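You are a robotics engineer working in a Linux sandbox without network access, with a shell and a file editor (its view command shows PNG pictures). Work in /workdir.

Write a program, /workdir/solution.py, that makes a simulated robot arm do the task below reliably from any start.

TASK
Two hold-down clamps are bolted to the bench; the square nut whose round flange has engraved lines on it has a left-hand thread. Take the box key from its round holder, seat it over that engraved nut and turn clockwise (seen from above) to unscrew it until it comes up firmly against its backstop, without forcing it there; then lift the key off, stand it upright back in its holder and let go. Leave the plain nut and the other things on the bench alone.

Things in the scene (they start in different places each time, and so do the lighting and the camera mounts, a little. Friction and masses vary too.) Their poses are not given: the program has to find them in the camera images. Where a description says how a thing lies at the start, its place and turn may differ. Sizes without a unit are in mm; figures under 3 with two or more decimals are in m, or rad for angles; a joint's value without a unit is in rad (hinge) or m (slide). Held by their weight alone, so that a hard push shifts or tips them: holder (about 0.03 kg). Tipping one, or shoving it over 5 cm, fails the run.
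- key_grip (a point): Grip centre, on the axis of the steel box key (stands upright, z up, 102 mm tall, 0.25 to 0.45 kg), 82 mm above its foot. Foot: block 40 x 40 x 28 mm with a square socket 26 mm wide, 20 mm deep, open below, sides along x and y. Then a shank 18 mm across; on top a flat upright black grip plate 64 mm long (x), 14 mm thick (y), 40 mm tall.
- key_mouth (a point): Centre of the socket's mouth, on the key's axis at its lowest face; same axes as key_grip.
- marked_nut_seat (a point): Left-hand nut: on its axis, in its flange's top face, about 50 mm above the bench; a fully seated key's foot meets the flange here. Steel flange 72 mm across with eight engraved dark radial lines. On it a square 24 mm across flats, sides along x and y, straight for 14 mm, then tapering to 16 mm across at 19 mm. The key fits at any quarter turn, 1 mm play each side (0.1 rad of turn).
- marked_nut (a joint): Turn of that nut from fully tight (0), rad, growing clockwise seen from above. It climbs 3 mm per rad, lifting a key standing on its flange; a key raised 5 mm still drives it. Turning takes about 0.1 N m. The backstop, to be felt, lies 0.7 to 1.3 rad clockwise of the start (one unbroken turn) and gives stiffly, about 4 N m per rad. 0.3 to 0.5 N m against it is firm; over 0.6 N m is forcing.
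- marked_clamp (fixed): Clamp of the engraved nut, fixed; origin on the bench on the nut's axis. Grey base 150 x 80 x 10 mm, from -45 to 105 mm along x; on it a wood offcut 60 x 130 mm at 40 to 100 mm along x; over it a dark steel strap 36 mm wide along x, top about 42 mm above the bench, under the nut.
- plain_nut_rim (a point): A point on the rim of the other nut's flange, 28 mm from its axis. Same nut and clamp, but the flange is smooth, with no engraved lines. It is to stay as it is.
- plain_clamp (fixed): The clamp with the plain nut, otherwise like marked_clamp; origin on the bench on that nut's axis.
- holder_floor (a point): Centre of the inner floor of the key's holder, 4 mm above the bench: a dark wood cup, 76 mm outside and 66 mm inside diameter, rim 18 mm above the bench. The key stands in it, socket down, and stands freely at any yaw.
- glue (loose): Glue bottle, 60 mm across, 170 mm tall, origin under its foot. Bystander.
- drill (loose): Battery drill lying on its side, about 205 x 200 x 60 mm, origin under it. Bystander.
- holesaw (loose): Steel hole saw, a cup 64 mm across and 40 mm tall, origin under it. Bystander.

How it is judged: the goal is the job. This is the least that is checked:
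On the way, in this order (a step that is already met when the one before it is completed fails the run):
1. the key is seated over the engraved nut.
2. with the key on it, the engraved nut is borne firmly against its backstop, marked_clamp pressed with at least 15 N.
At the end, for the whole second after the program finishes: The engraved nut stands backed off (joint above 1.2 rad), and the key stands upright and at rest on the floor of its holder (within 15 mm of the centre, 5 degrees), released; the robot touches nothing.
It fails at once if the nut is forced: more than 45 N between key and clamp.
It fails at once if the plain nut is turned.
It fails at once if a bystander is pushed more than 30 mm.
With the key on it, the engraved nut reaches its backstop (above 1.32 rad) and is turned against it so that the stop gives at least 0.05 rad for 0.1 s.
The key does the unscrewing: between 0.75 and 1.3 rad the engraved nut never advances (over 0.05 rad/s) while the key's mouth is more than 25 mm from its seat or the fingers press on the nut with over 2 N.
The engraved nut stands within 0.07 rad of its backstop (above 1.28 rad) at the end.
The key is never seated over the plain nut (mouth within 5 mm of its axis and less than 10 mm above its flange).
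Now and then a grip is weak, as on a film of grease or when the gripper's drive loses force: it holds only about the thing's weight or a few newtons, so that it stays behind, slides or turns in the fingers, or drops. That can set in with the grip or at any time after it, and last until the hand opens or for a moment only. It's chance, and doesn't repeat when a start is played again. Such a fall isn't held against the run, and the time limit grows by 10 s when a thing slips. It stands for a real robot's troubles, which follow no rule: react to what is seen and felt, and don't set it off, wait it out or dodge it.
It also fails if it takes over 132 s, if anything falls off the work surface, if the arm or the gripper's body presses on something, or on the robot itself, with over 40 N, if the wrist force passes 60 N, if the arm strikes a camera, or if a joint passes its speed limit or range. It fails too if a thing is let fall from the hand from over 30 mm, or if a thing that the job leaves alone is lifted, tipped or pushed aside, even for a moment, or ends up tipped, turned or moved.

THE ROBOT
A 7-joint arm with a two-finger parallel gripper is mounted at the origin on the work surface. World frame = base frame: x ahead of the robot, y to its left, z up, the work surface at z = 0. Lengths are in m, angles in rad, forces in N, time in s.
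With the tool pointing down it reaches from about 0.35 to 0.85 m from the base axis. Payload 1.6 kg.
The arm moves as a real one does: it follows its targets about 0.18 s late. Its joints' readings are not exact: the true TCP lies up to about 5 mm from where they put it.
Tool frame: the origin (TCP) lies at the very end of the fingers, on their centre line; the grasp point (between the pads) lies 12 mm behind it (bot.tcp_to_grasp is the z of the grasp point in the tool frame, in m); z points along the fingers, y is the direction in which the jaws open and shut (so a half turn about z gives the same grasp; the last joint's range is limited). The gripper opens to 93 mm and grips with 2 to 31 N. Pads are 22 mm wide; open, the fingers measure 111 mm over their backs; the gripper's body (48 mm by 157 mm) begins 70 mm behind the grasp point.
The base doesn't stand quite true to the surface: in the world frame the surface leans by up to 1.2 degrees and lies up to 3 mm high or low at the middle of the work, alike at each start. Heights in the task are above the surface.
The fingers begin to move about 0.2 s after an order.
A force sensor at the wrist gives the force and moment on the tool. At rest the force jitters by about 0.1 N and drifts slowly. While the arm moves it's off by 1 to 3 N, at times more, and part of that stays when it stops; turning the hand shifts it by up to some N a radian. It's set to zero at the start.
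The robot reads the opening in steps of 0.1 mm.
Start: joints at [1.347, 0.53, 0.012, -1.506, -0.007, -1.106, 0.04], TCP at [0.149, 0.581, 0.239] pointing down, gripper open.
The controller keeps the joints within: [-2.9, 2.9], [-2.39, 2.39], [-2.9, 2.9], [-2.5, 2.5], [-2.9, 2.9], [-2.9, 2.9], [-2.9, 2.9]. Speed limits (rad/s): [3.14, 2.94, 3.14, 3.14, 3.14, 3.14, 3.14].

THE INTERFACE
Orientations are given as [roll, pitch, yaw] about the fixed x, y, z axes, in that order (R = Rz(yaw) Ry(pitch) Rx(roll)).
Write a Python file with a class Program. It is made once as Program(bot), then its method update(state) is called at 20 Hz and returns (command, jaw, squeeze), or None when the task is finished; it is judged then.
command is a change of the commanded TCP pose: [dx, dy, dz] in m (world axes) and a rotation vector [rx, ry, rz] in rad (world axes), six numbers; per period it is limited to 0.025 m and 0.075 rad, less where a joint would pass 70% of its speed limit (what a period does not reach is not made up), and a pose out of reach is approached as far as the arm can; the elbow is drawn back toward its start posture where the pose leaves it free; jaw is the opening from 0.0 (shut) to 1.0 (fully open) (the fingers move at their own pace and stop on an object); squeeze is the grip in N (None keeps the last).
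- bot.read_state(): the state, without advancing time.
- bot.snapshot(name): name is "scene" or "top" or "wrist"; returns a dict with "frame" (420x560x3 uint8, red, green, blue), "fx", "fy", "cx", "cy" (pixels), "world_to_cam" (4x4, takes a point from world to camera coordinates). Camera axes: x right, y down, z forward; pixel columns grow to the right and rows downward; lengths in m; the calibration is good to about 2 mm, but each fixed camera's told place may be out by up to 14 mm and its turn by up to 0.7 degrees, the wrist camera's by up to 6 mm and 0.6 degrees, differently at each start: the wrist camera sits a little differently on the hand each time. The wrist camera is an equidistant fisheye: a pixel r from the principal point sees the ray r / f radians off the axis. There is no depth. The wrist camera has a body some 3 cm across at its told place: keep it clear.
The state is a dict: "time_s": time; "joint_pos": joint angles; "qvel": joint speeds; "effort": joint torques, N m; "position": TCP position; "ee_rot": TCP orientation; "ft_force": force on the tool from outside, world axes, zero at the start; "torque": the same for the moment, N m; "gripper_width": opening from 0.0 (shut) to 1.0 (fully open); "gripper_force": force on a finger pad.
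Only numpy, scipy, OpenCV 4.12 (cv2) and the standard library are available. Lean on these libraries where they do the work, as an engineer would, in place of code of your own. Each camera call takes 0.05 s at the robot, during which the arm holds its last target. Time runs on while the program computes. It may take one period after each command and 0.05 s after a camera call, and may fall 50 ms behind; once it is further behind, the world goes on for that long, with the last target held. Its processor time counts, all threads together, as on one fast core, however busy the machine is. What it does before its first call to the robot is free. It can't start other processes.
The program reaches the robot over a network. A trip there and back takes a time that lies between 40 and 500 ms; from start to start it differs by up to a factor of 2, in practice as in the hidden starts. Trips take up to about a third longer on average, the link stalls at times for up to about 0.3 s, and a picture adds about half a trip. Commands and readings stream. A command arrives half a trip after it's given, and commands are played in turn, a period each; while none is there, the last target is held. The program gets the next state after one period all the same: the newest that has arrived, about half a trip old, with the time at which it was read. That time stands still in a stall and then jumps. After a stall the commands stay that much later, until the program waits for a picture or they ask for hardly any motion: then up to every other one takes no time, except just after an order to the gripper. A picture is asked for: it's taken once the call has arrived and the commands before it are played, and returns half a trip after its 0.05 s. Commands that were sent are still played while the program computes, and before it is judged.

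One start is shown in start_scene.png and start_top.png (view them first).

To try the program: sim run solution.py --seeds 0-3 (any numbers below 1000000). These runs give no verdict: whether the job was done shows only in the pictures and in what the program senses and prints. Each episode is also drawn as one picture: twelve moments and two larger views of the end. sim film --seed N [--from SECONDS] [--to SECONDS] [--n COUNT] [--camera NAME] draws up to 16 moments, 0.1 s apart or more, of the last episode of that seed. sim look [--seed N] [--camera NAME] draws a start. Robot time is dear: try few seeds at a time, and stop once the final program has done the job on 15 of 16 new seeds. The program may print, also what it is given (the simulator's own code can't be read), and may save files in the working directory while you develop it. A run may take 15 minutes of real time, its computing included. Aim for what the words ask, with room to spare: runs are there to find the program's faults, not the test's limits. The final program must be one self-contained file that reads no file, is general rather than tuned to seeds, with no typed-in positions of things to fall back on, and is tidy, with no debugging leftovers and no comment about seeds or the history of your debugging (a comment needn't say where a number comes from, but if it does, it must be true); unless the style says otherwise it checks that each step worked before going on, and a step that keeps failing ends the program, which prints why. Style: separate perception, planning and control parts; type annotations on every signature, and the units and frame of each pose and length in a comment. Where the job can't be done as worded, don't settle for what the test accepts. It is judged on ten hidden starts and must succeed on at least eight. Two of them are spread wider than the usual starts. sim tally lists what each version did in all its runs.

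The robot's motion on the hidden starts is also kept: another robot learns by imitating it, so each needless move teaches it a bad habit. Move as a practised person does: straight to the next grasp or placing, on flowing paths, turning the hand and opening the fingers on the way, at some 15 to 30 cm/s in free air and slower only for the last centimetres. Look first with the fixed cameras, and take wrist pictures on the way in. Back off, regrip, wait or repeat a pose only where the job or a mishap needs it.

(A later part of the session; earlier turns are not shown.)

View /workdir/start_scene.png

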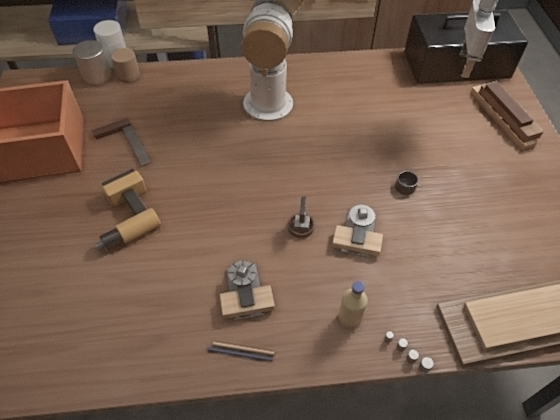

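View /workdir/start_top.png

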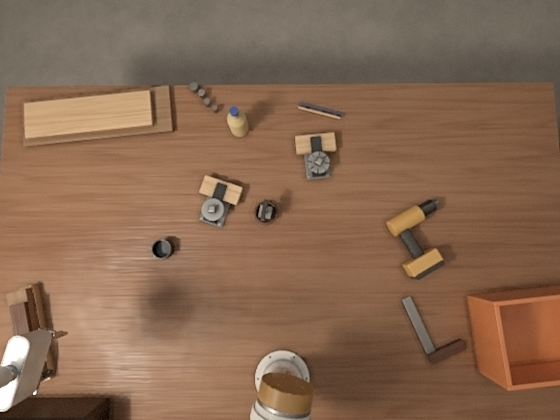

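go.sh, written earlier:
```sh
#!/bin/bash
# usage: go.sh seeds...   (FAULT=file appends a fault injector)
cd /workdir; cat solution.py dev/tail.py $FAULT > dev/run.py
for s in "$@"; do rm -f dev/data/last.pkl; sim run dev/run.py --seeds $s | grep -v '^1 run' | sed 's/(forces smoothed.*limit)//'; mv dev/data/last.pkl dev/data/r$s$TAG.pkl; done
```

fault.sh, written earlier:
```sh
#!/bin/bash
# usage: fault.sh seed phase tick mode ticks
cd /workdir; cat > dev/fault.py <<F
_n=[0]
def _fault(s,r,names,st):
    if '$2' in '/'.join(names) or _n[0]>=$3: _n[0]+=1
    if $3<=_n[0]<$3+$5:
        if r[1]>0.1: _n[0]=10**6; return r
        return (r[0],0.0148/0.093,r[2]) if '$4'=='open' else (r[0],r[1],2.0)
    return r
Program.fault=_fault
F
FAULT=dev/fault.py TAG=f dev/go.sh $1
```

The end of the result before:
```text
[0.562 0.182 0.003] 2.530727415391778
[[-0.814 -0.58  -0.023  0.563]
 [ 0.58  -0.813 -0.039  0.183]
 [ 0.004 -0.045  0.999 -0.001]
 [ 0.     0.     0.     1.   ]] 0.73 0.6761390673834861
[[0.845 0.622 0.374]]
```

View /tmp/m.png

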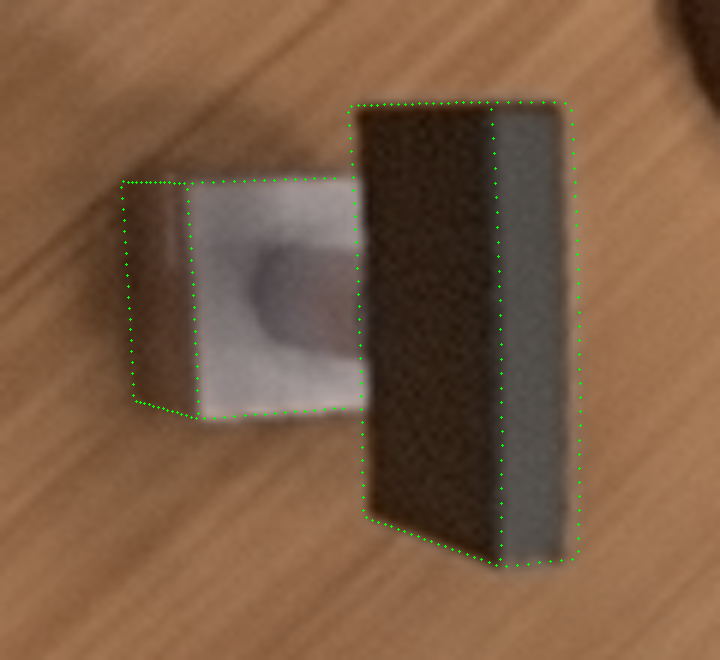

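```bash
cd /workdir; PYTHONPATH=dev python3 - <<'E'
from ed import *
cut("def search(","def match_edges(",'''def search(view: View, tensor: Array, models: Sequence[tuple[Pose, Edges]], shifts: Array) -> Pose:
    """The best supported pose among all models (pose, own edges) and all shifts (m, world)."""
    shifts = shifts.reshape(-1, 3)
    scores = np.array([
        edge_support(view, tensor, placed_edges(frame, edges[::1 + len(edges) // 100]), shifts)
        for frame, edges in models])
    model, shift = np.unravel_index(scores.argmax(), scores.shape)
    return shifted(models[model][0], shifts[shift])


''')
rep('''    nx, ny = project_edges(view, edges)[1].T
''','''    if len(edges) == 0:
        return np.zeros(len(shifts))
    nx, ny = project_edges(view, edges)[1].T
''')
rep("    guess = search(in_hand, [(pose(), edges)], lattice((0.009, 0.009, 0.006), (1e-3, 1e-3, 2e-3)))","    guess = search(in_hand, edge_tensor(in_hand, 1.2), [(pose(), edges)],\n                   lattice((0.009, 0.009, 0.006), (0.001, 0.001, 0.002)))")
rep('''    key = search(view, [(each, key_edges(view, each, screens)) for each in guesses],
                 lattice((0.03, 0.03, 0), 0.002))''','''    models = [(each, key_edges(view, each, screens)) for each in guesses]
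    key = search(view, edge_tensor(view, 1.2), models, lattice((0.03, 0.03, 0), 0.002))''')
rep("search(view, swung, slides)","search(view, edge_tensor(view, 1.2), swung, slides)")
rep('''    nut = search(view, [(each, unhidden(view, flange, each, screens)) for each in guesses],
                 lattice((0.024, 0.024, 0), 0.0015))''','''    models = [(each, unhidden(view, flange, each, screens)) for each in guesses]
    nut = search(view, edge_tensor(view, 1.2), models, lattice((0.024, 0.024, 0), 0.0015))''')
rep('''    holder = search(view, [(guess, unhidden(view, rim, guess, screens))],
                    lattice((reach, reach, 0), 0.001), 0.8)''','''    holder = search(view, edge_tensor(view, 0.8), [(guess, unhidden(view, rim, guess, screens))],
                    lattice((reach, reach, 0), 0.001))''')
cut("        edges = key_edges(view, guess, screens)\n        if len(edges) > 100:","    score, key = max(fits",'''        edges = key_edges(view, guess, screens)
        if len(edges) > 100:
            models = [(turned_about(guess, guess, angle), edges) for angle in (-0.12, 0, 0.12)]
            key, agreed = refine(view, edges, search(view, coarse, models, close),
                                 (0.003, 0.003, 0.003, 0.03, 0.03, 0.03))
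            fits.append((agreed * support_at(view, fine, edges, key), key))
''')
rep("    far, close = (lattice((reach, reach, 0), 0.003).reshape(-1, 3) for reach in (0.25, 0.012))\n","    far = lattice((0.25, 0.25, 0), 0.004).reshape(-1, 3)\n    close = lattice((0.016, 0.016, 0), 0.002).reshape(-1, 3)\n")
rep("def apply(",'''def turned_about(frame: Pose, centre: Pose, angle: float) -> Pose:
    """The frame turned anticlockwise about the vertical through centre's origin."""
    return upright(centre[:3, 3], angle) @ shifted(frame, -centre[:3, 3])


def apply(''')
rep("        self.axis = pose(key[:3, 3])\n","        self.key = key\n")
rep("self.axis @ spin(-self.angle) @ np.linalg.inv(self.axis) @ self.start","turned_about(self.start, self.key, -self.angle)")
save()
E
python3 dev/t_lost.py 6f 8f 15f | awk '$0!~/q 0\.[0-4]/'; for s in 6 8 15; do cp dev/data/r${s}f.pkl dev/data/r${s}a.pkl; done
dev/fault.sh 8 return_key 26 open 5;  dev/fault.sh 15 seat_key/land 1 open 5
```

```text
    [ 0.563  0.183 -0.001] lean 0.05 q 0.73 sup 0.68 302
6f 0.002645716504588675 1.1965916156768799 [ 0.563  0.183 -0.001]
    [0.479 0.039 0.026] lean 1.74 q 0.81 sup 0.53 292
    [0.479 0.039 0.026] lean 1.73 q 0.82 sup 0.53 290
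    [0.485 0.062 0.007] lean 0.09 q 0.54 sup 0.29 294
8f 0.0014411930318007783 1.19948148727417 [0.479 0.039 0.026]
    [0.448 0.292 0.028] lean 1.74 q 0.82 sup 0.44 247
    [0.412 0.308 0.003] lean 0.15 q 0.55 sup 0.21 179
    [0.579 0.161 0.025] lean 1.39 q 0.63 sup 0.44 122
15f 0.0008349755570196309 1.5624537467956543 [0.448 0.292 0.028]
seed 8: ran (77.99 s, 3.58 s of it while the program computed)
  peaks : {'wrist_N': 8.21, 'joint_speed': 0.34}
  printed:
    At 9.3 s the key slipped out of the fingers.
    The backstop bore 0.40 N m after 1.18 rad.
    At 35.4 s the key slipped out of the fingers.
    Stopped: the fallen key will not stand.
seed 8 drawn, picture: /workdir/pics/film_30_8.png
seed 15: ran (16.8 s, 1.3 s of it while the program computed)
  peaks : {'wrist_N': 5.57, 'joint_speed': 0.3}
  printed:
    At 12.5 s the key slipped out of the fingers.
    Stopped: the fallen key lies too close to another thing to be taken.
seed 15 drawn, picture: /workdir/pics/film_31_15.png
```

```bash
cd /workdir; python3 dev/log.py 8f 'stand_key' 8 | head -22; python3 dev/show.py 8f | grep lost | grep 'q 0.[6-9]' | cut -c1-100; python3 dev/log.py 8f 'grip|seat_key' 3 | head -14; sim film --seed 8 --from 42 --to 49 --n 12 --camera wrist | tee /tmp/o; cp $(grep -o '/workdir/pics/.*png' /tmp/o) /tmp/m.png
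```

View /tmp/m.png

```text
38.73 [452.2  44.6 190.0] -1.080 [450.9  42.4 190.2] -1.146 F [ 1.1  3.9 -0.2] T -0.007 w 93.0 g 0 send
39.07 [459.7  57.4 190.0] -0.726 [451.0  42.6 190.2] -1.144 F [0.8 3.9 0.2] T -0.004 w 90.8 g 0 send
39.48 [468.6  72.6 190.0] -0.307 [453.8  47.7 190.2] -1.004 F [ 1.5  3.6 -0.7] T -0.014 w 80.1 g 0 send
39.80 [477.6  87.8 190.0] 0.113 [460.3  59.0 190.2] -0.704 F [-0.5  3.7 -0.1] T -0.010 w 80.1 g 0 send
40.31 [486.5 103.0 190.0] 0.533 [469.9  75.2 190.8] -0.254 F [-0.2  3.2 -0.2] T -0.030 w 80.1 g 0 send
40.72 [495.3 118.0 190.0] 0.947 [478.3  89.4 190.9] 0.139 F [-0.7  2.2 -0.5] T -0.027 w 80.1 g 0 send
41.11 [499.8 125.7 187.8] 1.157 [487.0 104.3 190.9] 0.550 F [-1.3  0.7  0.0] T -0.023 w 80.1 g 0 send
41.51 [499.9 125.9 148.8] 1.163 [495.6 119.2 190.9] 0.956 F [-0.3  0.5 -0.4] T -0.017 w 80.1 g 0 send
41.90 [499.9 125.9  71.5] 1.163 [500.4 125.9 187.8] 1.150 F [-0.5 -0.2  0.0] T -0.004 w 80.1 g 0 send
42.29 [499.9 125.9  30.1] 1.163 [500.3 126.5 147.8] 1.162 F [0.2 0.4 0.1] T -0.009 w 80.1 g 0 send
42.71 [499.9 125.9  13.8] 1.163 [499.2 126.2  69.1] 1.162 F [ 0.4 -0.2  0.7] T -0.008 w 80.1 g 0 send
43.12 [499.9 125.9   7.4] 1.163 [500.1 126.2  29.1] 1.163 F [-0.3  0.2 -0.1] T -0.006 w 80.1 g 0 send
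43.47 [499.9 125.9   4.9] 1.163 [499.3 125.9  14.9] 1.163 F [-0.1  0.4 -0.1] T -0.014 w 80.1 g 0 send
43.92 [499.9 125.9   3.9] 1.163 [500.0 126.1   7.5] 1.163 F [-0.2  0.3  0.0] T -0.002 w 80.1 g 0 send
44.33 [499.9 125.9   3.9] 1.163 [500.0 126.1   5.0] 1.163 F [0.1 0.6 0.2] T -0.007 w 80.1 g 0 send
44.71 [499.9 125.9   3.9] 1.163 [500.0 126.1   4.2] 1.163 F [-0.1  0.6  0.1] T -0.006 w 80.1 g 0 send
45.10 [500.0 126.2   4.8] 1.163 [500.2 126.2   4.2] 1.163 F [-0.2  0.1  0.2] T -0.004 w 64.0 g 2 send
45.52 [501.9 130.7  20.3] 1.163 [500.1 126.2   4.2] 1.163 F [-0.0  0.3 -0.3] T 0.011 w 64.0 g 2 send
45.91 [502.7 132.3  44.4] 1.163 [499.5 126.3   4.8] 1.163 F [ 0.1  0.1 -1.2] T 0.004 w 64.0 g 2 send
46.33 [500.6 127.5  64.2] 1.163 [502.3 131.4  23.4] 1.163 F [-0.3  0.3 -2.4] T -0.004 w 63.9 g 2 send
46.70 [495.5 115.7  78.1] 1.163 [502.8 132.4  45.1] 1.163 F [ 0.4  1.0 -2.0] T -0.004 w 63.9 g 2 send
47.12 [484.9  91.2  85.5] 1.163 [500.9 127.8  66.0] 1.164 F [ 0.3  0.5 -1.1] T -0.012 w 63.9 g 2 send
8f 4 find_lost_key [449.2  25.2   8.7] yaw 2.756 lean [-0.8  0.5] q 0.85 n 240 hand [448.9  27.2 190
8f 4 find_lost_key [449.2  25.2   8.4] yaw 2.756 lean [-0.8  0.5] q 0.85 n 246 hand [448.9  27.2 190
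8f 4 find_lost_key [448.8  25.3   7.1] yaw 2.755 lean [-0.7  0.4] q 0.85 n 246 hand [448.9  27.2 190
8f 4 find_lost_key [448.8  25.4   6.9] yaw 2.755 lean [-0.7  0.4] q 0.86 n 250 hand [448.9  27.2 190
8f 7 find_lost_key [464.6  44.3  25.8] yaw 2.735 lean [22.4 51.9] q 0.81 n 301 hand [450.7  42.  189
8f 7 find_lost_key [464.6  44.3  25.8] yaw 2.735 lean [22.4 51.9] q 0.81 n 302 hand [450.7  42.  189
8f 7 find_lost_key [494.9 131.7  25.5] yaw -0.402 lean [-21.9 -50.4] q 0.67 n 240 hand [450.7  42.  
8f 8 find_lost_key [461.7  39.1  22.6] yaw 2.725 lean [22.8 51.8] q 0.73 n 289 hand [472.8  63.1 190
8f 9 find_lost_key [464.   39.4  27.1] yaw 2.749 lean [22.  51.9] q 0.76 n 289 hand [469.9  57.6 190
8f 9 find_lost_key [464.   39.3  27.1] yaw 2.750 lean [22.  51.9] q 0.75 n 289 hand [469.9  57.6 190
7.36 [449.0  26.8  72.4] -0.384 [450.9  25.8 121.5] -0.368 F [-0.6  3.2 -0.1] T -0.023 w 45.9 g 0 send
7.51 [449.0  26.8  72.4] -0.384 [449.3  27.4 101.8] -0.379 F [0.1 3.6 0.8] T -0.030 w 45.0 g 0 send
7.61 [449.0  26.8  72.4] -0.384 [448.8  27.4  88.9] -0.382 F [-0.3  4.1 -0.1] T -0.030 w 45.0 g 0 send
7.80 [449.0  26.8  72.4] -0.384 [448.3  27.1  74.3] -0.384 F [-0.1  3.4  0.2] T -0.026 w 45.0 g 0 send
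7.94 [449.0  26.8  72.4] -0.384 [449.1  26.9  73.0] -0.385 F [-0.2  3.1 -0.1] T -0.027 w 43.9 g 0 send
8.09 [449.0  26.8  72.5] -0.384 [449.4  27.1  73.0] -0.384 F [-0.2  3.1  1.2] T -0.024 w 14.0 g 12 send
8.25 [449.0  26.8  81.8] -0.384 [449.4  27.1  73.0] -0.384 F [-0.7  3.2  3.0] T -0.027 w 14.0 g 12 send
8.40 [449.0  26.8 106.4] -0.384 [449.5  27.1  72.8] -0.384 F [0.1 3.4 1.7] T -0.025 w 14.0 g 12 send
8.55 [449.0  26.8 133.3] -0.384 [449.5  27.1  72.7] -0.384 F [0.1 3.7 1.9] T -0.032 w 14.0 g 12 send
8.68 [449.0  27.4 158.0] -0.384 [449.4  27.1  72.7] -0.384 F [0.3 3.7 1.6] T -0.031 w 14.0 g 12 send
8.85 [447.7  36.2 167.2] -0.384 [447.7  26.8  75.2] -0.384 F [ 0.1  3.6 -2.7] T -0.029 w 14.0 g 12 send
8.95 [444.3  61.6 167.4] -0.384 [446.8  26.8  83.6] -0.385 F [ 0.5  3.2 -2.5] T -0.030 w 14.0 g 12 send
9.13 [438.9 100.7 167.4] -0.384 [448.5  26.6 113.0] -0.385 F [0.4 2.3 0.0] T -0.033 w 7.2 g 0 send
9.31 [436.3 119.3 167.4] -0.384 [449.4  27.0 144.0] -0.385 F [-0.2  3.4  0.2] T -0.029 w 0.4 g 0 send
picture: /workdir/pics/part_0_8.png
Exception ignored on flushing sys.stdout:
BrokenPipeError: [Errno 32] Broken pipe
```

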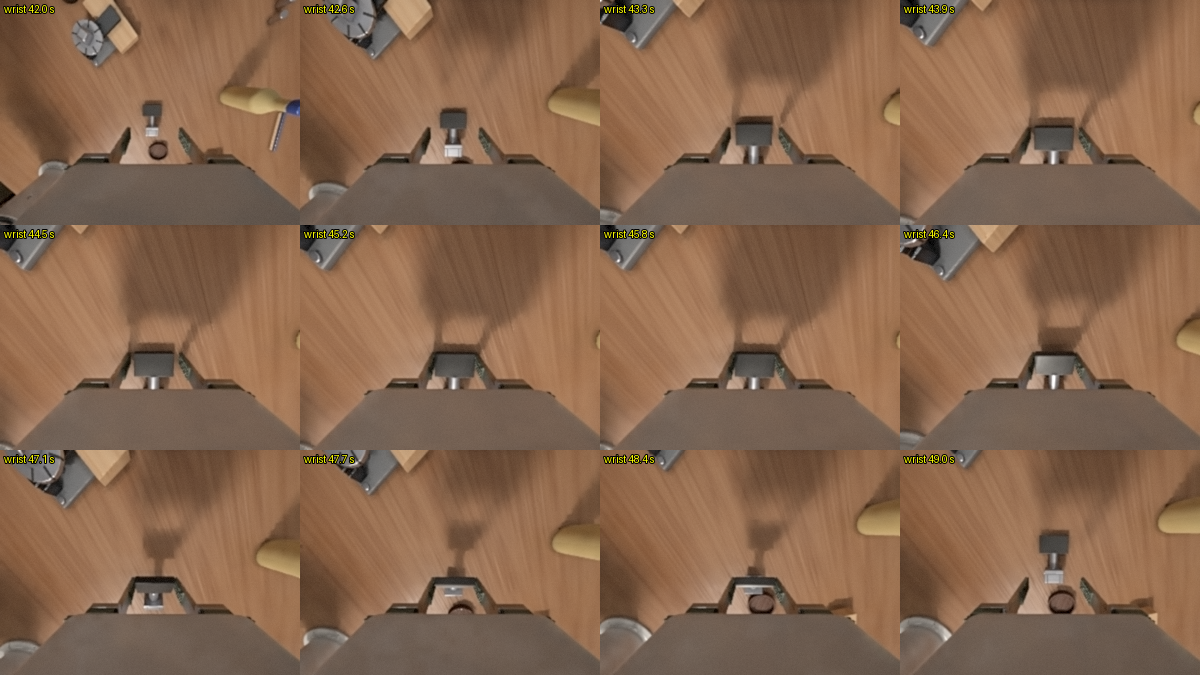

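```bash
cd /workdir; python3 dev/log.py 8f 'stand_key' 4 2>/dev/null| sed -n 43,51p; PYTHONPATH=dev python3 - <<'E'
from ed import *
cut("def righting_arc(","def stands_on(",'''def righting_arc(key: Pose, bench: float) -> list[Pose]:
    """Hand poses, one per period, that stand a lying key up on the bench (m, world z).

    The hand pinches the plate loosely near its top. The key swivels between the pads under
    its weight and rolls over the lower edge of its foot, to stand where the foot lay.
    Toward the end, where the weight no longer helps, the hand rolls with it and presses.
    """
    pinch, tip, press, half_foot = 0.092, 0.008, 0.005, KEY_FOOT.half[0]  # m
    up = np.array([0.0, 0.0, 1.0])
    along = np.append(key[:2, 2], 0) / np.linalg.norm(key[:2, 2])
    progress = np.r_[0, np.cumsum(eased_shares(3.5))][:, None]
    late = np.clip(2 * progress - 1, 0, 1)
    lean = lean_of(key) * (1 - progress)
    path = (np.append(key[:2, 3], bench)
            + along * (pinch * np.sin(lean) + half_foot * (2 - np.cos(lean)))
            + up * (pinch * np.cos(lean) + half_foot * np.sin(lean) - press * late))
    first = apply(key, pinch * up)
    first[2] = max(first[2], bench + tip + 0.002)
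    path += (first - path[0]) * np.clip(1 - progress / 0.6, 0, 1)
    hand = pointing_down(-tip * up, nearest_turn(np.arctan2(along[1], along[0]), 0, np.pi))
    return [pose(point, roll) @ hand for point, roll in zip(path, 0.5 * late * np.cross(along, up))]


''')
rep("arc, standing = righting_arc(key, bench)","arc = righting_arc(key, bench)")
rep("        yield from self.arm.release()\n        return standing\n","        yield from self.arm.release()\n")
rep("on the bench (m, world z); return its new Pose.","on the bench (m, world z).")
rep("                lost_at = yield from self.stand_key_up(key, bench)\n","                yield from self.stand_key_up(key, bench)\n                lost_at = self.arm.target\n")
rep("""self.things[:, :2]).min() < HOLDER_OUTER:""","""self.things[:, :2]).min() < 0.03:""")
save()
E
dev/fault.sh 8 seat_key 26 open 5; python3 dev/show2.py 15f 8f
```

View /workdir/pics/film_32_8.png

```text
46.93 [490.3 103.7  82.8] 1.163 [501.7 130.5  57.1] 1.164 F [-0.0  0.7 -2.4] T -0.001 w 63.9 g 2 send
47.12 [484.9  91.2  85.5] 1.163 [500.9 127.8  66.0] 1.164 F [ 0.3  0.5 -1.1] T -0.012 w 63.9 g 2 send
47.33 [479.4  78.6  86.1] 1.163 [498.9 122.6  73.3] 1.163 F [ 0.0  0.5 -1.9] T -0.010 w 63.9 g 2 send
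47.50 [475.0  68.4  85.1] 1.163 [495.6 115.3  78.4] 1.163 F [ 0.0  0.7 -0.8] T -0.010 w 63.9 g 2 send
47.70 [472.9  63.5  84.1] 1.163 [490.1 103.2  83.2] 1.163 F [ 0.3  0.9 -1.0] T 0.002 w 63.9 g 2 send
47.92 [472.6  62.7  83.9] 1.163 [484.2  89.2  85.8] 1.163 F [ 0.3  1.4 -0.4] T -0.008 w 63.9 g 3 send
48.12 [472.6  62.7  83.9] 1.163 [479.1  77.4  86.1] 1.163 F [-0.4  0.6  0.7] T -0.005 w 63.9 g 3 send
48.30 [472.6  62.7  83.9] 1.163 [475.7  68.8  85.5] 1.163 F [0.7 0.8 2.2] T -0.007 w 63.9 g 3 send
48.49 [472.6  62.7  83.9] 1.163 [473.2  64.2  84.4] 1.163 F [0.3 1.1 1.5] T -0.002 w 63.9 g 3 send
seed 8: ran (47.58 s, 2.83 s of it while the program computed)
  peaks : {'wrist_N': 5.71, 'joint_speed': 0.36}
  printed:
    At 10.6 s the key slipped out of the fingers.
    Stopped: the fallen key will not stand.
seed 8 drawn, picture: /workdir/pics/film_32_8.png
15f [[-0.243 -0.165 -0.956  0.446]
 [-0.97   0.039  0.24   0.294]
 [-0.003  0.985 -0.17   0.028]] 0.7983870967741935
8f [[-0.184 -0.183 -0.966  0.403]
 [-0.003 -0.982  0.187  0.216]
 [-0.983  0.038  0.18   0.024]] 0.8142857142857143
```

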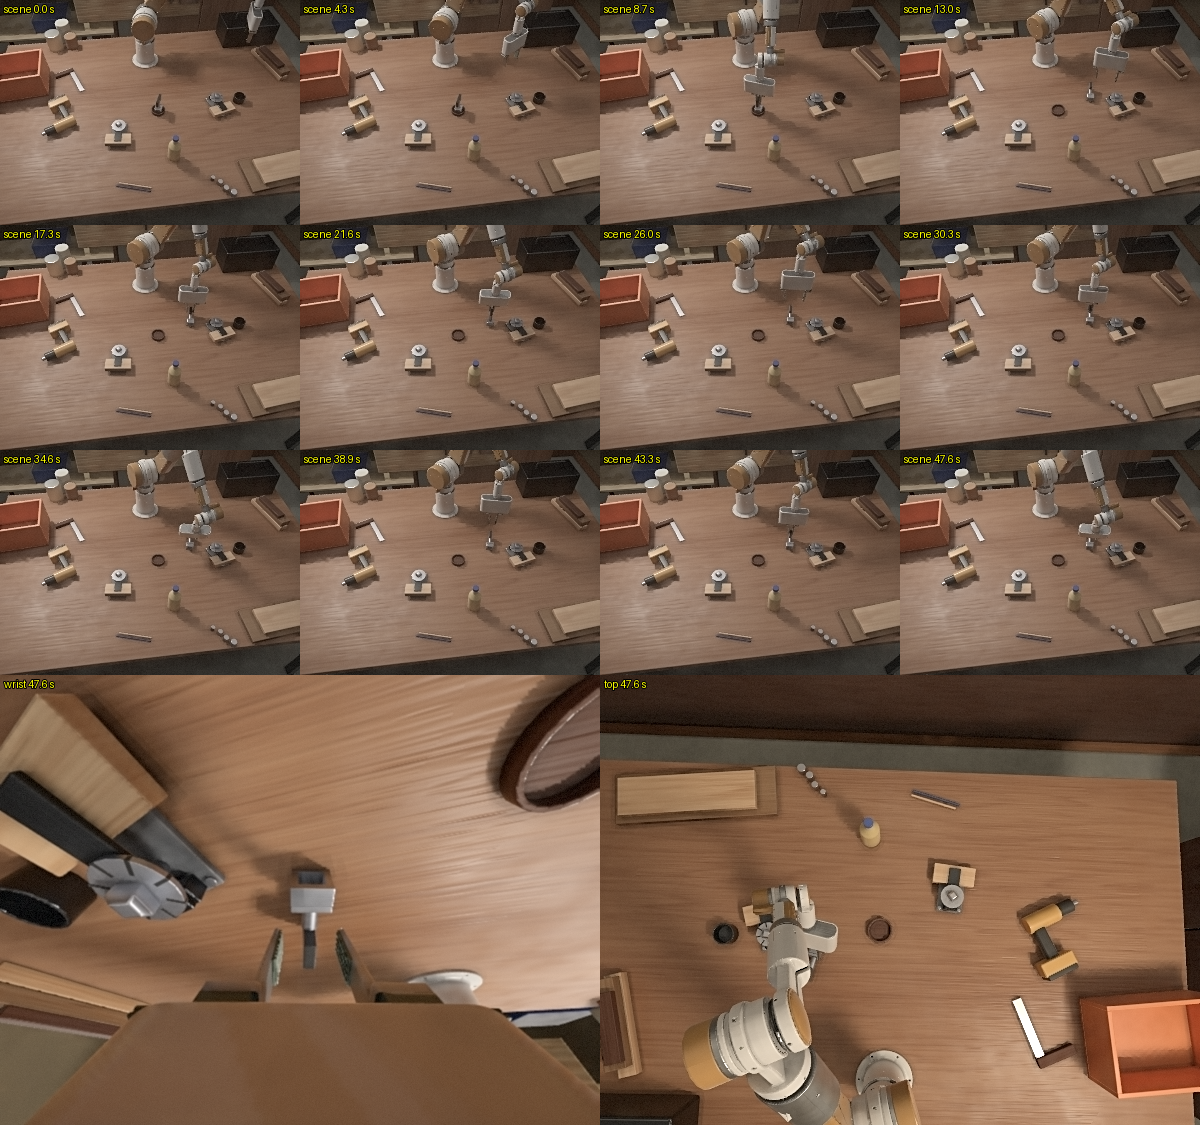

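```bash
cd /workdir; python3 dev/log.py 8f 'stand_key' 5 2>/dev/null| sed -n 17,34p | cut -c1-110; sim film --seed 8 --from 19.2 --to 22.8 --n 12 --camera wrist | tee /tmp/o; cp $(grep -o '/workdir/pics/.*png' /tmp/o) /tmp/m.png
```

View /tmp/m.png

```text
18.05 [314.2 233.6  32.9] -0.192 [314.0 233.5  33.2] -0.192 F [-0.3  3.1 -0.0] T -0.026 w 30.0 g 0 send
18.32 [314.2 233.6  32.9] -0.192 [314.0 233.5  33.1] -0.192 F [-0.7  3.0 -0.2] T -0.030 w 19.9 g 0 send
18.56 [314.2 233.6  33.4] -0.192 [314.3 233.8  33.1] -0.191 F [-0.7  3.4 -0.2] T -0.028 w 14.1 g 2 send
18.82 [313.9 233.6  37.9] -0.192 [314.3 233.8  33.1] -0.191 F [-0.6  3.6 -0.5] T -0.024 w 14.1 g 2 send
19.07 [314.2 233.6  46.4] -0.192 [314.3 233.8  33.1] -0.192 F [-0.8  3.3 -0.7] T -0.021 w 14.1 g 2 send
19.31 [315.7 233.3  55.1] -0.192 [314.2 233.6  33.4] -0.192 F [-0.1  3.4 -1.8] T -0.012 w 14.1 g 2 send
19.57 [318.2 232.8  62.9] -0.192 [313.9 233.6  38.1] -0.192 F [-0.4  3.0 -2.9] T -0.038 w 14.0 g 3 send
19.81 [321.7 232.1  69.6] -0.192 [314.4 233.9  46.5] -0.192 F [-0.3  3.2 -2.0] T -0.041 w 14.0 g 2 send
20.06 [326.0 231.3  75.2] -0.192 [315.8 233.6  55.1] -0.192 F [-0.9  3.4 -2.2] T -0.027 w 14.0 g 2 send
20.31 [330.5 230.4  78.8] -0.192 [318.2 233.2  62.8] -0.191 F [-0.2  2.6 -1.8] T -0.028 w 14.0 g 2 send
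20.57 [339.0 228.8  81.4] -0.192 [321.8 232.7  70.0] -0.191 F [-0.1  3.3 -2.4] T -0.029 w 14.0 g 2 send
20.82 [349.6 226.7  82.9] -0.192 [326.1 230.8  75.5] -0.190 F [-0.4  2.9 -2.1] T -0.027 w 14.0 g 3 send
21.07 [360.3 224.6  83.1] -0.192 [331.1 230.5  79.5] -0.191 F [-1.1  3.4 -1.6] T -0.028 w 14.0 g 2 send
21.32 [370.9 222.6  81.9] -0.192 [340.3 228.5  82.5] -0.192 F [-1.4  3.3  2.5] T -0.029 w 14.0 g 3 send
21.57 [377.9 221.2  80.3] -0.192 [350.3 226.5  84.0] -0.192 F [-1.8  2.8  3.7] T -0.026 w 14.0 g 3 send
21.78 [379.7 220.9  79.9] -0.192 [359.5 224.7  84.3] -0.192 F [-1.5  2.7  4.7] T -0.027 w 14.0 g 3 send
22.07 [379.7 220.9  79.9] -0.192 [371.7 222.2  83.0] -0.193 F [-1.1  2.8  4.7] T -0.016 w 14.0 g 3 send
22.31 [379.7 220.9  79.9] -0.192 [378.2 220.9  81.0] -0.193 F [-0.2  2.3  5.1] T 0.016 w 14.0 g 2 send
picture: /workdir/pics/part_1_8.png
```

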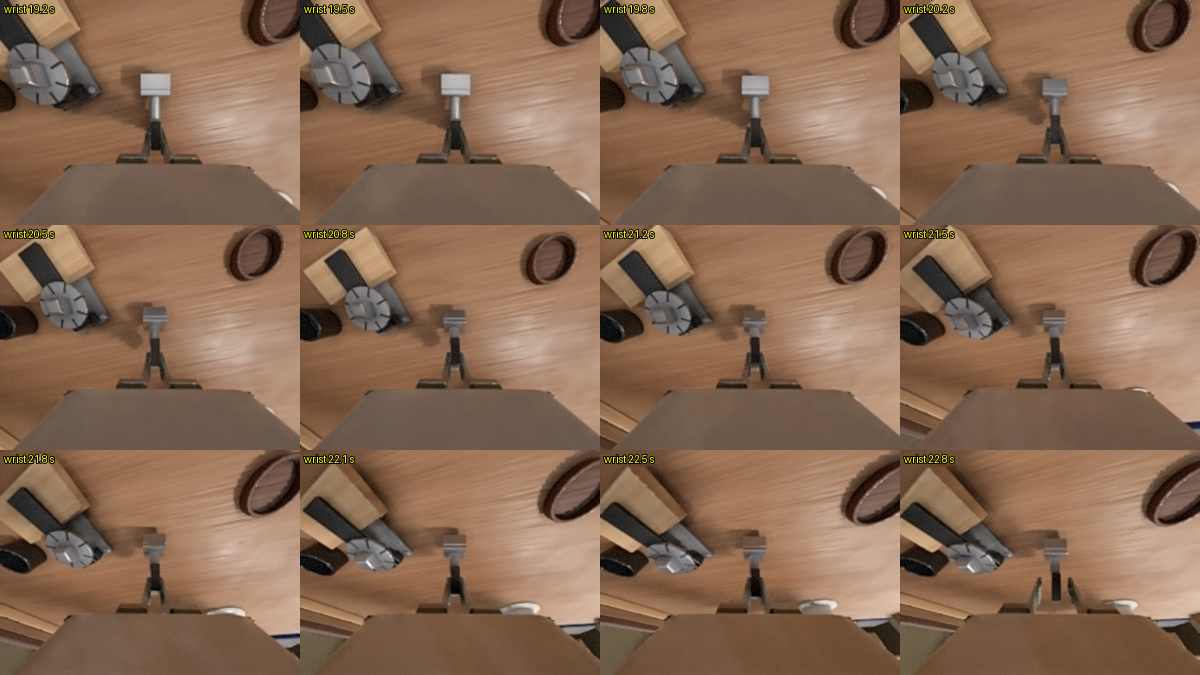

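```bash
cd /workdir; PYTHONPATH=dev python3 - <<'E'
from ed import *
rep("    return [pose(point, roll) @ hand for point, roll in zip(path, 0.5 * late * np.cross(along, up))]",
'''    on_edge = abs(key[2, 0]) > abs(key[2, 1])  # more of the pads touches, so it swivels less
    rolls = np.interp(late, (0, 1), (-0.5 if on_edge else 0, 0.5)) * np.cross(along, up)
    return [pose(point, roll) @ hand for point, roll in zip(path, rolls)]''')
rep("PIVOT_GRIP = 2.5","PIVOT_GRIP = 2.2")
rep("eased_shares(3.5)","eased_shares(4.0)")
save()
E
dev/fault.sh 8 seat_key 26 open 5; dev/fault.sh 6 return_key 24 open 5; python3 dev/show2.py 8f 6f
```

```text
seed 8: ran (42.28 s, 1.48 s of it while the program computed)
  peaks : {'wrist_N': 8.66, 'joint_speed': 0.25}
  printed:
    At 9.3 s the key slipped out of the fingers.
    At 19.1 s the key was seen to have shifted in the fingers.
    The backstop bore 0.40 N m after 1.18 rad.
    Done: the nut is at its backstop and the key stands in its holder.
seed 8 drawn, picture: /workdir/pics/film_33_8.png
seed 6: ran (54.44 s, 2.05 s of it while the program computed)
  peaks : {'wrist_N': 9.11, 'joint_speed': 0.45}
  printed:
    The backstop bore 0.41 N m after 1.38 rad.
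    At 25.6 s the key slipped out of the fingers.
    Done: the nut is at its backstop and the key stands in its holder.
seed 6 drawn, picture: /workdir/pics/film_34_6.png
8f [[-0.924 -0.381  0.005  0.449]
 [ 0.381 -0.924 -0.002  0.026]
 [ 0.005 -0.     1.     0.006]] 0.8410041841004184
6f [[ 0.053 -0.962  0.266  0.544]
 [ 0.166  0.271  0.948  0.079]
 [-0.985 -0.006  0.174  0.024]] 0.9019607843137255
```

```bash
cd /workdir; cat > dev/t_held.py <<'E'
import sys,pickle,time;sys.path.insert(0,'.')
import solution as S
from solution import *
np.set_printoptions(precision=1,suppress=True,linewidth=190,floatmode='fixed',sign=' ')
r0=S.refine
def rf(v,e,g,d):
    T,q=r0(v,e,g,d);D=np.linalg.inv(hand@np.linalg.inv(GRASP))@T
    print('  ',D[:3,3]*1e3,Rotation.from_matrix(D[:3,:3]).as_rotvec()*57.3,'q %.2f s %.2f'%(q,support_at(v,edge_tensor(v,.8),e[abs(e[:,4])>.5],T)),end='');return T,q
S.refine=rf
for s in sys.argv[1:]:
    for n,w,st,b,h in pickle.load(open(f'dev/data/r{s}.pkl','rb'))['pics']:
        if not h or n!='wrist' or st['gripper_width']<.1:continue
        v,hand=WristCamera(*b['camera']).resolve(w)
        print(s,end='');k=find_slipped_key(v,hand,hand@np.linalg.inv(GRASP));print('' if k is None else ' SLIP')
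E
python3 dev/stat.py 8f; cp dev/data/r8f.pkl dev/data/r8b.pkl
dev/fault.sh 15 seat_key/land 1 open 5; dev/fault.sh 9 seat_key 20 open 1; python3 dev/stat.py 9f
cat > dev/f2.py <<'E'
_fn=find_nut;_c=[0]
def find_nut(*a):
    n=_fn(*a);_c[0]+=1
    return n@spin(np.pi/4) if _c[0]==1 else n
E
FAULT=dev/f2.py TAG=f dev/go.sh 5; python3 dev/stat.py 5f;python3 dev/t_held.py 1 2 3 7f 8b 6f 9f 5f 15f
```

```text
  8f | seat 5.4s xy  1.8 z  6.2/ -1.9 dz 22.4 | unsc 8.5s xy  3.2 z 11.5/ -4.6 T 0.409 (xy 2) | retu 3.4s xy  2.0 z  0.9/ -0.7 | q c97 s81 h85 l84 l81 l84 l83 l41 l43 l39 l45 s79 r72 r42 n99 r74 h80 s82
seed 15: ran (23.74 s, 1.27 s of it while the program computed)
  peaks : {'wrist_N': 27.1, 'joint_speed': 0.31}
  printed:
    At 12.3 s the key slipped out of the fingers.
    Stopped: the jaws closed to 71.9 mm, not onto the plate.
seed 15 drawn, picture: /workdir/pics/film_35_15.png
seed 9: ran (33.51 s, 0.69 s of it while the program computed)
  peaks : {'wrist_N': 8.49, 'joint_speed': 0.24}
  printed:
    At 10.4 s the key was seen to have shifted in the fingers.
    The backstop bore 0.41 N m after 1.12 rad.
    Done: the nut is at its backstop and the key stands in its holder.
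seed 9 drawn, picture: /workdir/pics/film_36_9.png
  9f | seat 6.6s xy  3.0 z  5.4/ -3.4 dz 19.2 | unsc 7.7s xy  6.0 z 10.4/ -3.8 T 0.420 (xy 4) | retu 2.6s xy  1.3 z  1.3/ -0.4 | q c97 s70 h76 r71 r41 n99 r81 h67 s79
seed 5: ran (40.28 s, 0.98 s of it while the program computed)
  peaks : {'wrist_N': 42.54, 'joint_speed': 0.34}
  printed:
    At 13.8 s the key does not go down over the nut.
    At 15.6 s the key was seen to have shifted in the fingers.
    The backstop bore 0.33 N m after 1.24 rad.
    Done: the nut is at its backstop and the key stands in its holder.
seed 5 drawn, picture: /workdir/pics/film_37_5.png
  5f | seat 8.8s xy  4.1 z 31.4/ -2.5 dz -3.0 | unsc 8.8s xy  4.8 z 10.4/ -5.9 T 0.348 (xy 3) | retu 2.8s xy  1.4 z  1.1/ -1.1 | q c95 s81 h83 r63 n97 r77 r66 n100 r68 h68 s84
1   [-1.5  0.2 -3.9] [ 0.1 -1.1 -0.1] q 0.78 s 0.53
1   [-1.4  0.3 -4.1] [ 0.2 -1.5 -0.1] q 0.74 s 0.46
2   [-1.2 -0.2 -6.6] [-0.2 -1.8  0.1] q 0.77 s 0.34   [-0.1 -0.1 -1.4] [-0.3 -1.0 -0.0] q 0.64 s 0.33
2   [-0.7  0.5 -0.7] [-0.3 -0.7  0.1] q 0.73 s 0.44
3   [-2.1  0.8 -5.1] [ 0.6  0.2 -0.0] q 0.76 s 0.63
3   [-0.2  1.2 -2.4] [ 0.7 -1.0 -0.2] q 0.81 s 0.51
7f   [-0.2  0.4 -5.2] [ 0.1 -1.7  0.1] q 0.72 s 0.58
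7f   [ 0.9  0.6 -1.3] [ 0.2 -0.3  0.0] q 0.74 s 0.68
8b   [  0.8   0.0 -25.7] [ 0.0 -0.2  0.1] q 0.72 s 0.48   [-0.3 -0.2 -0.4] [-0.3 -0.4 -0.0] q 0.42 s -0.08 SLIP
8b   [  1.7   0.3 -23.7] [ 0.2 -1.0  0.1] q 0.77 s 0.38   [-0.4 -0.1 -0.5] [-0.2 -0.2  0.1] q 0.49 s -0.14 SLIP
6f   [-1.2  0.1 -5.5] [ 0.1 -1.2 -0.1] q 0.78 s 0.48
6f   [-0.0  1.2 -3.0] [ 0.6 -1.3 -0.2] q 0.77 s 0.45
9f   [ -3.3   0.8 -24.3] [ 0.4 -0.3 -0.1] q 0.71 s 0.51   [-0.5 -0.2 -0.8] [-0.4  0.1  0.1] q 0.41 s -0.21 SLIP
9f   [ -4.8   0.2 -25.2] [ 0.2 -0.5 -0.0] q 0.75 s 0.49   [ 1.7 -0.4 -1.4] [-0.6  0.8  0.2] q 0.63 s 0.31 SLIP
5f   [-1.4  0.5 -4.4] [ 0.2 -0.2 -0.2] q 0.63 s 0.40
5f   [-4.1  1.0 -1.2] [ 0.5  0.2 -0.2] q 0.77 s 0.51   [-3.3  0.8  0.8] [ 0.3  0.0 -0.1] q 0.66 s 0.45 SLIP
5f   [-6.8  0.8 -8.1] [ 0.5  1.4 -0.2] q 0.77 s 0.57   [-3.5  0.1  0.9] [ 0.1  0.1 -0.0] q 0.72 s 0.48
15f   [-2.1  0.4 -5.9] [ 0.2 -0.8 -0.1] q 0.76 s 0.47
```

```bash
cd /workdir; PYTHONPATH=dev python3 - <<'E'
from ed import *
rep("    edges = np.vstack([box_edges(box, eye) for box in (KEY_FOOT, KEY_PLATE)])\n    return unhidden(view, edges, key, [*screens, *key_boxes(key)])",
"""    rounding = -0.0004  # m, by which its rounded edges make the key look smaller
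    foot, _, plate = key_boxes(pose(), rounding)
    edges = np.vstack([box_edges(foot, eye), box_edges(plate, eye)])
    return unhidden(view, edges, key, [*screens, *key_boxes(key, rounding)])""")
rep("= 12.0, 31.0","= 9.0, 31.0")
rep(".min() < 0.03:",".min() < 0.045:")
save()
E
python3 dev/t_held.py 1 2 3 7f 8b 6f 9f 5f 15f | cut -c1-130; python3 dev/log.py 5f unscrew 8 | awk '{print $1,$(NF-5)}' | tr '\n' ';'
cat > dev/t_sq.py <<'E'
import sys,pickle,time;sys.path.insert(0,'.')
from solution import *
for s in sys.argv[1:]:
    R=pickle.load(open(f'dev/data/r{s}.pkl','rb'))
    for k,_,T,q,nm in R['fits']:
        n,w,st,b,h=R['pics'][k]
        if nm=='find_nut':
            v,hand=WristCamera(*b['camera']).resolve(w);sc=key_boxes(hand@np.linalg.inv(b['grasp']),.002);t=edge_tensor(v,.8)
            print(s,'square',np.sort([support_at(v,t,unhidden(v,square_edges(),a,sc),a) for a in(T,T@spin(np.pi/4))]).round(2),'guess err',((T-b['nut'])[:3,3]*1e3).round())
        if nm=='find_standing_key' and k==3:
            v,hand=WristCamera(*b['camera']).resolve(w);K=find_standing_key(v,b['key'],hand_boxes(hand,.093))
            print('key change',((K-T)[:3,3]*1e3).round(1),'guess err',((K-b['key'])[:3,3]*1e3).round(),round(yaw_of(K)-yaw_of(b['key']),2),end=' | ')
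E
echo; python3 dev/t_sq.py 1 2 3 7f 8b 6f 9f 5f 15f
```

```text
1   [ 0.8  0.4  2.3] [ 0.0 -0.7 -0.2] q 0.83 s 0.53
1   [ 1.0  0.4  2.7] [ 0.0 -1.0 -0.1] q 0.79 s 0.46
2   [ 0.5  0.1 -1.0] [-0.3 -1.3  0.2] q 0.80 s 0.37
2   [ 0.3  0.9  1.8] [-0.1 -0.5 -0.1] q 0.71 s 0.47
3   [-0.3  0.9  0.3] [ 0.4  0.6  0.1] q 0.77 s 0.58
3   [ 1.8  1.2  3.6] [ 0.5 -0.6 -0.1] q 0.83 s 0.49
7f   [ 1.0  0.5 -0.2] [-0.0 -0.3  0.1] q 0.72 s 0.65
7f   [ 3.0  0.5  5.3] [-0.0  0.1  0.1] q 0.84 s 0.67   [ 1.9  1.0  1.1] [ 0.3 -0.2  0.1] q 0.80 s 0.69
8b   [  2.4   0.2 -21.0] [-0.1  0.0  0.2] q 0.72 s 0.49   [ 0.3 -0.1 -0.4] [-0.4 -0.2  0.0] q 0.50 s -0.09 SLIP
8b   [  2.6   0.5 -20.8] [ 0.1 -0.6  0.2] q 0.75 s 0.41   [ 0.2  0.2 -0.4] [-0.2 -0.1  0.1] q 0.51 s -0.12 SLIP
6f   [ 1.1  0.6  0.8] [ 0.1 -0.8  0.1] q 0.83 s 0.48
6f   [ 2.3  1.2  3.7] [ 0.3 -1.0 -0.0] q 0.79 s 0.46
9f   [ -0.3   0.8 -17.1] [ 0.2 -1.2 -0.1] q 0.84 s 0.51   [-2.2  0.3 -0.3] [-0.3  0.4  0.1] q 0.49 s -0.12 SLIP
9f   [ -2.1   0.3 -16.9] [-0.1 -0.1  0.1] q 0.78 s 0.49   [ 2.0  0.4 -1.6] [-0.2  0.6  0.2] q 0.52 s 0.37 SLIP
5f   [ 0.5  0.7  1.2] [ 0.1  0.0 -0.1] q 0.67 s 0.39
5f   [-2.0  1.0  4.6] [ 0.3  0.5 -0.2] q 0.82 s 0.54
5f   [-4.5  0.8 -1.5] [ 0.3  1.6 -0.1] q 0.75 s 0.60   [-3.4  0.7  1.1] [ 0.2  1.0 -0.1] q 0.66 s 0.54
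15f   [ 0.0  0.5  0.2] [ 0.2 -0.4 -0.0] q 0.83 s 0.48
22.57 -0.053;22.94 -0.053;23.38 -0.023;23.77 0.015;24.18 0.016;24.57 0.012;24.97 0.009;25.37 0.020;25.77 0.008;26.17 0.007;26.57 0.003;26.97 0.013;27.36 0.007;27.77 0.002;28.17 0.006;28.57 0.008;28.96 0.006;29.36 0.095;29.76 0.210;30.12 0.289;30.57 0.308;30.96 0.321;
Traceback (most recent call last):
  File "/workdir/dev/t_sq.py", line 12, in <module>
    print('key change',((K-T)[:3,3]*1e3).round(1),'guess err',((K-b['key'])[:3,3]*1e3).round(),round(yaw_of(K)-yaw_of(b['key']),2),end=' | ')
                         ~^~
TypeError: unsupported operand type(s) for -: 'NoneType' and 'float'
```

```bash
cd /workdir; sed -i 's/rounding = -0.0004/rounding = -0.0003/' solution.py; cat > dev/t_st.py <<'E'
import sys,pickle,time,glob;sys.path.insert(0,'.')
import solution as S
from solution import *
r0=S.refine;Q=[]
def rf(v,e,g,d):
    T,q=r0(v,e,g,d);Q.append((q,T,g));return T,q
S.refine=rf;rng=np.random.default_rng(0);t0=time.time();N=0
for s in sys.argv[1:]:
    R=pickle.load(open(f'dev/data/r{s}.pkl','rb'))
    for k,_,T,q,nm in {f[0]:f for f in R['fits'] if f[4]=='find_standing_key'}.values():
        n,w,st,b,h=R['pics'][k];v,hand=WristCamera(*b['camera']).resolve(w);o=[]
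        for i in range(6):
            g=shifted(b['key'],rng.uniform(-1,1,3)*(.008,.008,.004)*(i>0))@spin(rng.uniform(-.15,.15)*(i>0))
            find_standing_key(v,g,hand_boxes(hand,st['gripper_width']*.093));N+=1
            o.append([Q[-1][0],*(((Q[-1][1]-T)@GRASP)[:3,3]*1e3)])
        o=np.array(o);print(s,k,'q %.2f-%.2f'%(o[:,0].min(),o[:,0].max()),'med',np.median(o[:,1:],0).round(1),'ptp',np.ptp(o[:,1:],axis=0).round(1))
print((time.time()-t0)/N)
E
python3 dev/t_st.py 1 2 3 7f 8b 6f 9f 5f 15f
```

```text
1 3 q 0.53-0.79 med [ 0.8 -0.   5.2] ptp [7.4 5.  0.4]
1 6 q 0.76-0.80 med [ 0.8 -1.   5.5] ptp [0.  0.1 0.2]
2 3 q 0.86-0.88 med [0.5 0.9 2.4] ptp [0.1 0.1 0.2]
2 6 q 0.86-0.87 med [ 1.7 -0.1  6.4] ptp [0.1 0.  0.2]
3 3 q 0.89-0.90 med [ 1.6 -0.2  6.4] ptp [0.  0.  0.2]
3 6 q 0.74-0.76 med [ 0.2 -1.   3.2] ptp [0.2 0.5 0.9]
7f 3 q 0.84-0.90 med [0.6 1.4 6.4] ptp [0.4 0.3 1. ]
7f 5 q 0.80-0.84 med [1.5 0.7 4.1] ptp [0.5 0.2 1.1]
7f 7 q 0.82-0.83 med [1.7 0.1 5.8] ptp [0.1 0.  0.4]
8b 3 q 0.79-0.81 med [ 1.4 -0.2  3.8] ptp [0.4 0.1 1.3]
8b 5 q 0.82-0.83 med [ 0.9 -0.2  2.7] ptp [0.  0.  0.1]
8b 8 q 0.82-0.84 med [ 0.8 -1.3  5.1] ptp [0.  0.1 0.5]
6f 3 q 0.81-0.82 med [ 1.2 -0.9  5.2] ptp [0.1 0.  0.3]
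6f 7 q 0.82-0.85 med [-0.   0.4  3.7] ptp [0.2 0.6 0.8]
6f 9 q 0.81-0.83 med [0.2 1.3 6.4] ptp [0.  0.1 0.3]
9f 3 q 0.67-0.74 med [0.7 0.1 2.1] ptp [0.1 0.  0.3]
9f 6 q 0.77-0.78 med [ 0.9 -1.3  5.2] ptp [0.1 0.1 0.4]
5f 3 q 0.79-0.80 med [ 1.5 -0.2  6.4] ptp [0.1 0.  0.4]
5f 7 q 0.81-0.84 med [ 0.2 -1.6  4.7] ptp [0.1 0.4 0.4]
15f 3 q 0.63-0.82 med [ 1.3 -0.1  4.8] ptp [5.7 1.1 1.3]
0.11909266908963521
```

```bash
cd /workdir; PYTHONPATH=dev python3 - <<'E'
from ed import *
cut("    rounding = -0.0003","def find_standing_key",'''    plate = KEY_PLATE._replace(half=KEY_PLATE.half - (0, 0.0004, 0))  # rounded, it looks thinner
    edges = np.vstack([box_edges(KEY_FOOT, eye), box_edges(plate, eye)])
    itself = [box.placed(key) for box in (KEY_FOOT, KEY_SHANK, plate)]
    return unhidden(view, edges, key, [*screens, *itself])


''')
cut("    key = search(view, edge_tensor(view, 1.2), models, lattice((0.03","def find_slipped_key",'''    tensor = edge_tensor(view, 1.2)
    rough = search(view, tensor, models, lattice((0.03, 0.03, 0), 0.002))
    edges = key_edges(view, rough, screens)
    fits = [refine(view, edges, rough @ pose((x, 0, 0)), (0.01, 0.01, 0.004, 0.005, 0.005, 0.2))
            for x in np.linspace(-0.008, 0.008, 5)]  # its crosswise edges are easily confused
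    key, agreed = max(fits, key=lambda fit: fit[1] * support_at(view, tensor, edges, fit[0]))
    return key if agreed > 0.55 else None


''')
save()
E
python3 dev/t_st.py 1 2 3 7f 8b 6f 9f 5f 15f; python3 dev/t_held.py 1 2 3 7f 8b 6f 9f 5f 15f | cut -c1-130;python3 dev/t_sq.py 1 2 3 7f 8b 6f 9f 5f 15f; python3 dev/stat.py 7f 6f | cut -c1-60
```

```text
1 3 q 0.60-0.64 med [ 5.6 -3.4  3. ] ptp [4.1 2.8 0.8]
1 6 q 0.53-0.55 med [ 5.4 -8.6  3.2] ptp [0.1 0.2 0.7]
2 3 q 0.53-0.58 med [7.2 7.1 1.5] ptp [3.  2.8 0.3]
2 6 q 0.59-0.61 med [11.2 -1.9  6.5] ptp [2.7 0.5 1. ]
3 3 q 0.54-0.62 med [ 9.4 -3.1  5.7] ptp [2.6 1.  1.6]
3 6 q 0.57-0.58 med [ 1.8 -8.8  0.4] ptp [0.3 1.  1. ]
7f 3 q 0.61-0.64 med [5.6 6.2 3.9] ptp [1.1 1.1 1. ]
7f 5 q 0.43-0.82 med [6.9 2.8 3.7] ptp [ 5.5 14.1  1.9]
7f 7 q 0.58-0.64 med [11.  -1.   3.4] ptp [3.6 0.4 0.8]
8b 3 q 0.55-0.58 med [ 9.2 -3.4  4.7] ptp [2.  0.8 0.7]
8b 5 q 0.50-0.55 med [11.1 -4.6  5.8] ptp [1.5 0.6 0.8]
8b 8 q 0.55-0.64 med [ 3.9 -8.2  2.3] ptp [0.9 1.9 1.9]
6f 3 q 0.57-0.61 med [ 7.3 -6.5  3.6] ptp [0.8 0.7 0.7]
6f 7 q 0.54-0.61 med [1.9 6.9 2.2] ptp [1.1 4.2 1.2]
6f 9 q 0.60-0.63 med [2.5 9.  5.4] ptp [0.5 1.9 0.7]
9f 3 q 0.46-0.51 med [ 8.1 -2.3  1.4] ptp [0.8 0.2 3.8]
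9f 6 q 0.43-0.54 med [  4.5 -11.3   2.3] ptp [2.1 3.6 6.4]
5f 3 q 0.52-0.63 med [ 7.2 -1.3  4. ] ptp [3.8 0.7 1.5]
5f 7 q 0.58-0.63 med [-0.8 -9.8  2.2] ptp [0.1 1.1 1.9]
15f 3 q 0.61-0.86 med [ 8.1 -1.4  2.8] ptp [7.6 1.3 0.9]
0.2699303348859151
1   [-0.3  0.4  0.4] [ 0.1 -0.7 -0.1] q 0.88 s 0.52
1   [ 0.1  0.4  1.3] [ 0.1 -1.0 -0.1] q 0.84 s 0.45
2   [-0.3  0.0 -3.1] [-0.3 -1.4  0.2] q 0.81 s 0.34
2   [-0.4  0.5  0.3] [-0.2 -0.6 -0.0] q 0.80 s 0.46
3   [-1.1  0.7 -1.5] [ 0.3  0.4  0.2] q 0.70 s 0.60
3   [ 1.0  0.9  2.1] [ 0.4 -0.7 -0.1] q 0.87 s 0.49
7f   [ 1.1  0.8 -0.6] [ 0.1 -1.4  0.0] q 0.76 s 0.58
7f   [ 2.1  0.4  3.4] [-0.1  0.0  0.2] q 0.94 s 0.67
8b   [  1.7   0.4 -22.3] [ 0.0  0.0  0.2] q 0.76 s 0.48   [-0.3 -0.2 -0.4] [-0.5 -0.4  0.0] q 0.46 s -0.07 SLIP
8b   [  1.8   0.2 -22.9] [-0.1 -0.7  0.2] q 0.84 s 0.40   [-0.3 -0.0 -0.4] [-0.3 -0.1  0.1] q 0.49 s -0.13 SLIP
6f   [ 0.0  0.4 -1.0] [ 0.1 -0.7  0.1] q 0.88 s 0.48
6f   [ 1.6  0.8  2.7] [ 0.1 -1.0 -0.1] q 0.89 s 0.42
9f   [ -1.0   0.5 -18.4] [ 0.0 -1.2  0.0] q 0.86 s 0.52   [-1.8 -0.1 -0.9] [-0.5  0.1  0.2] q 0.46 s -0.18 SLIP
9f   [ -3.3   0.1 -20.0] [-0.1 -0.2  0.1] q 0.78 s 0.49   [ 1.7 -0.1 -1.4] [-0.5  0.7  0.3] q 0.51 s 0.33 SLIP
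5f   [-0.4  0.4 -0.9] [ 0.0 -0.1  0.0] q 0.71 s 0.39
5f   [-2.9  0.8  2.9] [ 0.2  0.5 -0.2] q 0.85 s 0.55
5f   [-5.0  0.4 -1.9] [ 0.0  1.7 -0.0] q 0.74 s 0.58   [-3.7  0.2  1.4] [-0.1  0.9  0.1] q 0.75 s 0.52
15f   [-0.7  0.8 -0.5] [ 0.4 -0.4 -0.1] q 0.83 s 0.46
key change [ 1.  -0.4  3.1] guess err [  5. -13.   3.] -0.06 | 1 square [0.04 0.47] guess err [-3. -4. -2.]
key change [0.2 0.2 0.7] guess err [  1. -10.   3.] -0.02 | 2 square [0.04 0.45] guess err [0. 2. 2.]
key change [ 1.1 -0.4  4.3] guess err [1. 6. 3.] -0.08 | 3 square [-0.01  0.55] guess err [-1. -4.  0.]
key change [0.7 0.9 4.6] guess err [12. -5.  4.] 0.01 | 7f square [0.02 0.44] guess err [-2. -2.  1.]
key change [ 0.5 -0.3  1.7] guess err [-10.   6.   3.] -0.12 | 8b square [0.01 0.39] guess err [0. 2. 4.]
key change [ 0.6 -0.4  2.3] guess err [5. 1. 5.] 0.06 | 6f square [0.01 0.37] guess err [ 3. -2.  1.]
key change [ 0.1 -0.2  0. ] guess err [ 4. -9.  4.] -0.01 | 9f square [-0.01  0.34] guess err [-3. -1. -2.]
key change [0.8 0.1 3.2] guess err [10.  5.  5.] 0.09 | 5f square [-0.01  0.34] guess err [-3. -4. -2.]
5f square [0.03 0.45] guess err [-0.  0.  0.]
key change [ 0.4 -0.1  1.9] guess err [ 4. -9.  3.] 0.09 | 15f square [0.04 0.51] guess err [-0.  4.  1.]
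  7f | seat 4.5s xy  1.3 z  6.0/ -3.7 dz -1.6 | unsc 6.5s xy
  6f | seat 2.9s xy  1.8 z  6.1/ -2.5 dz  0.9 | unsc 9.7s xy
```

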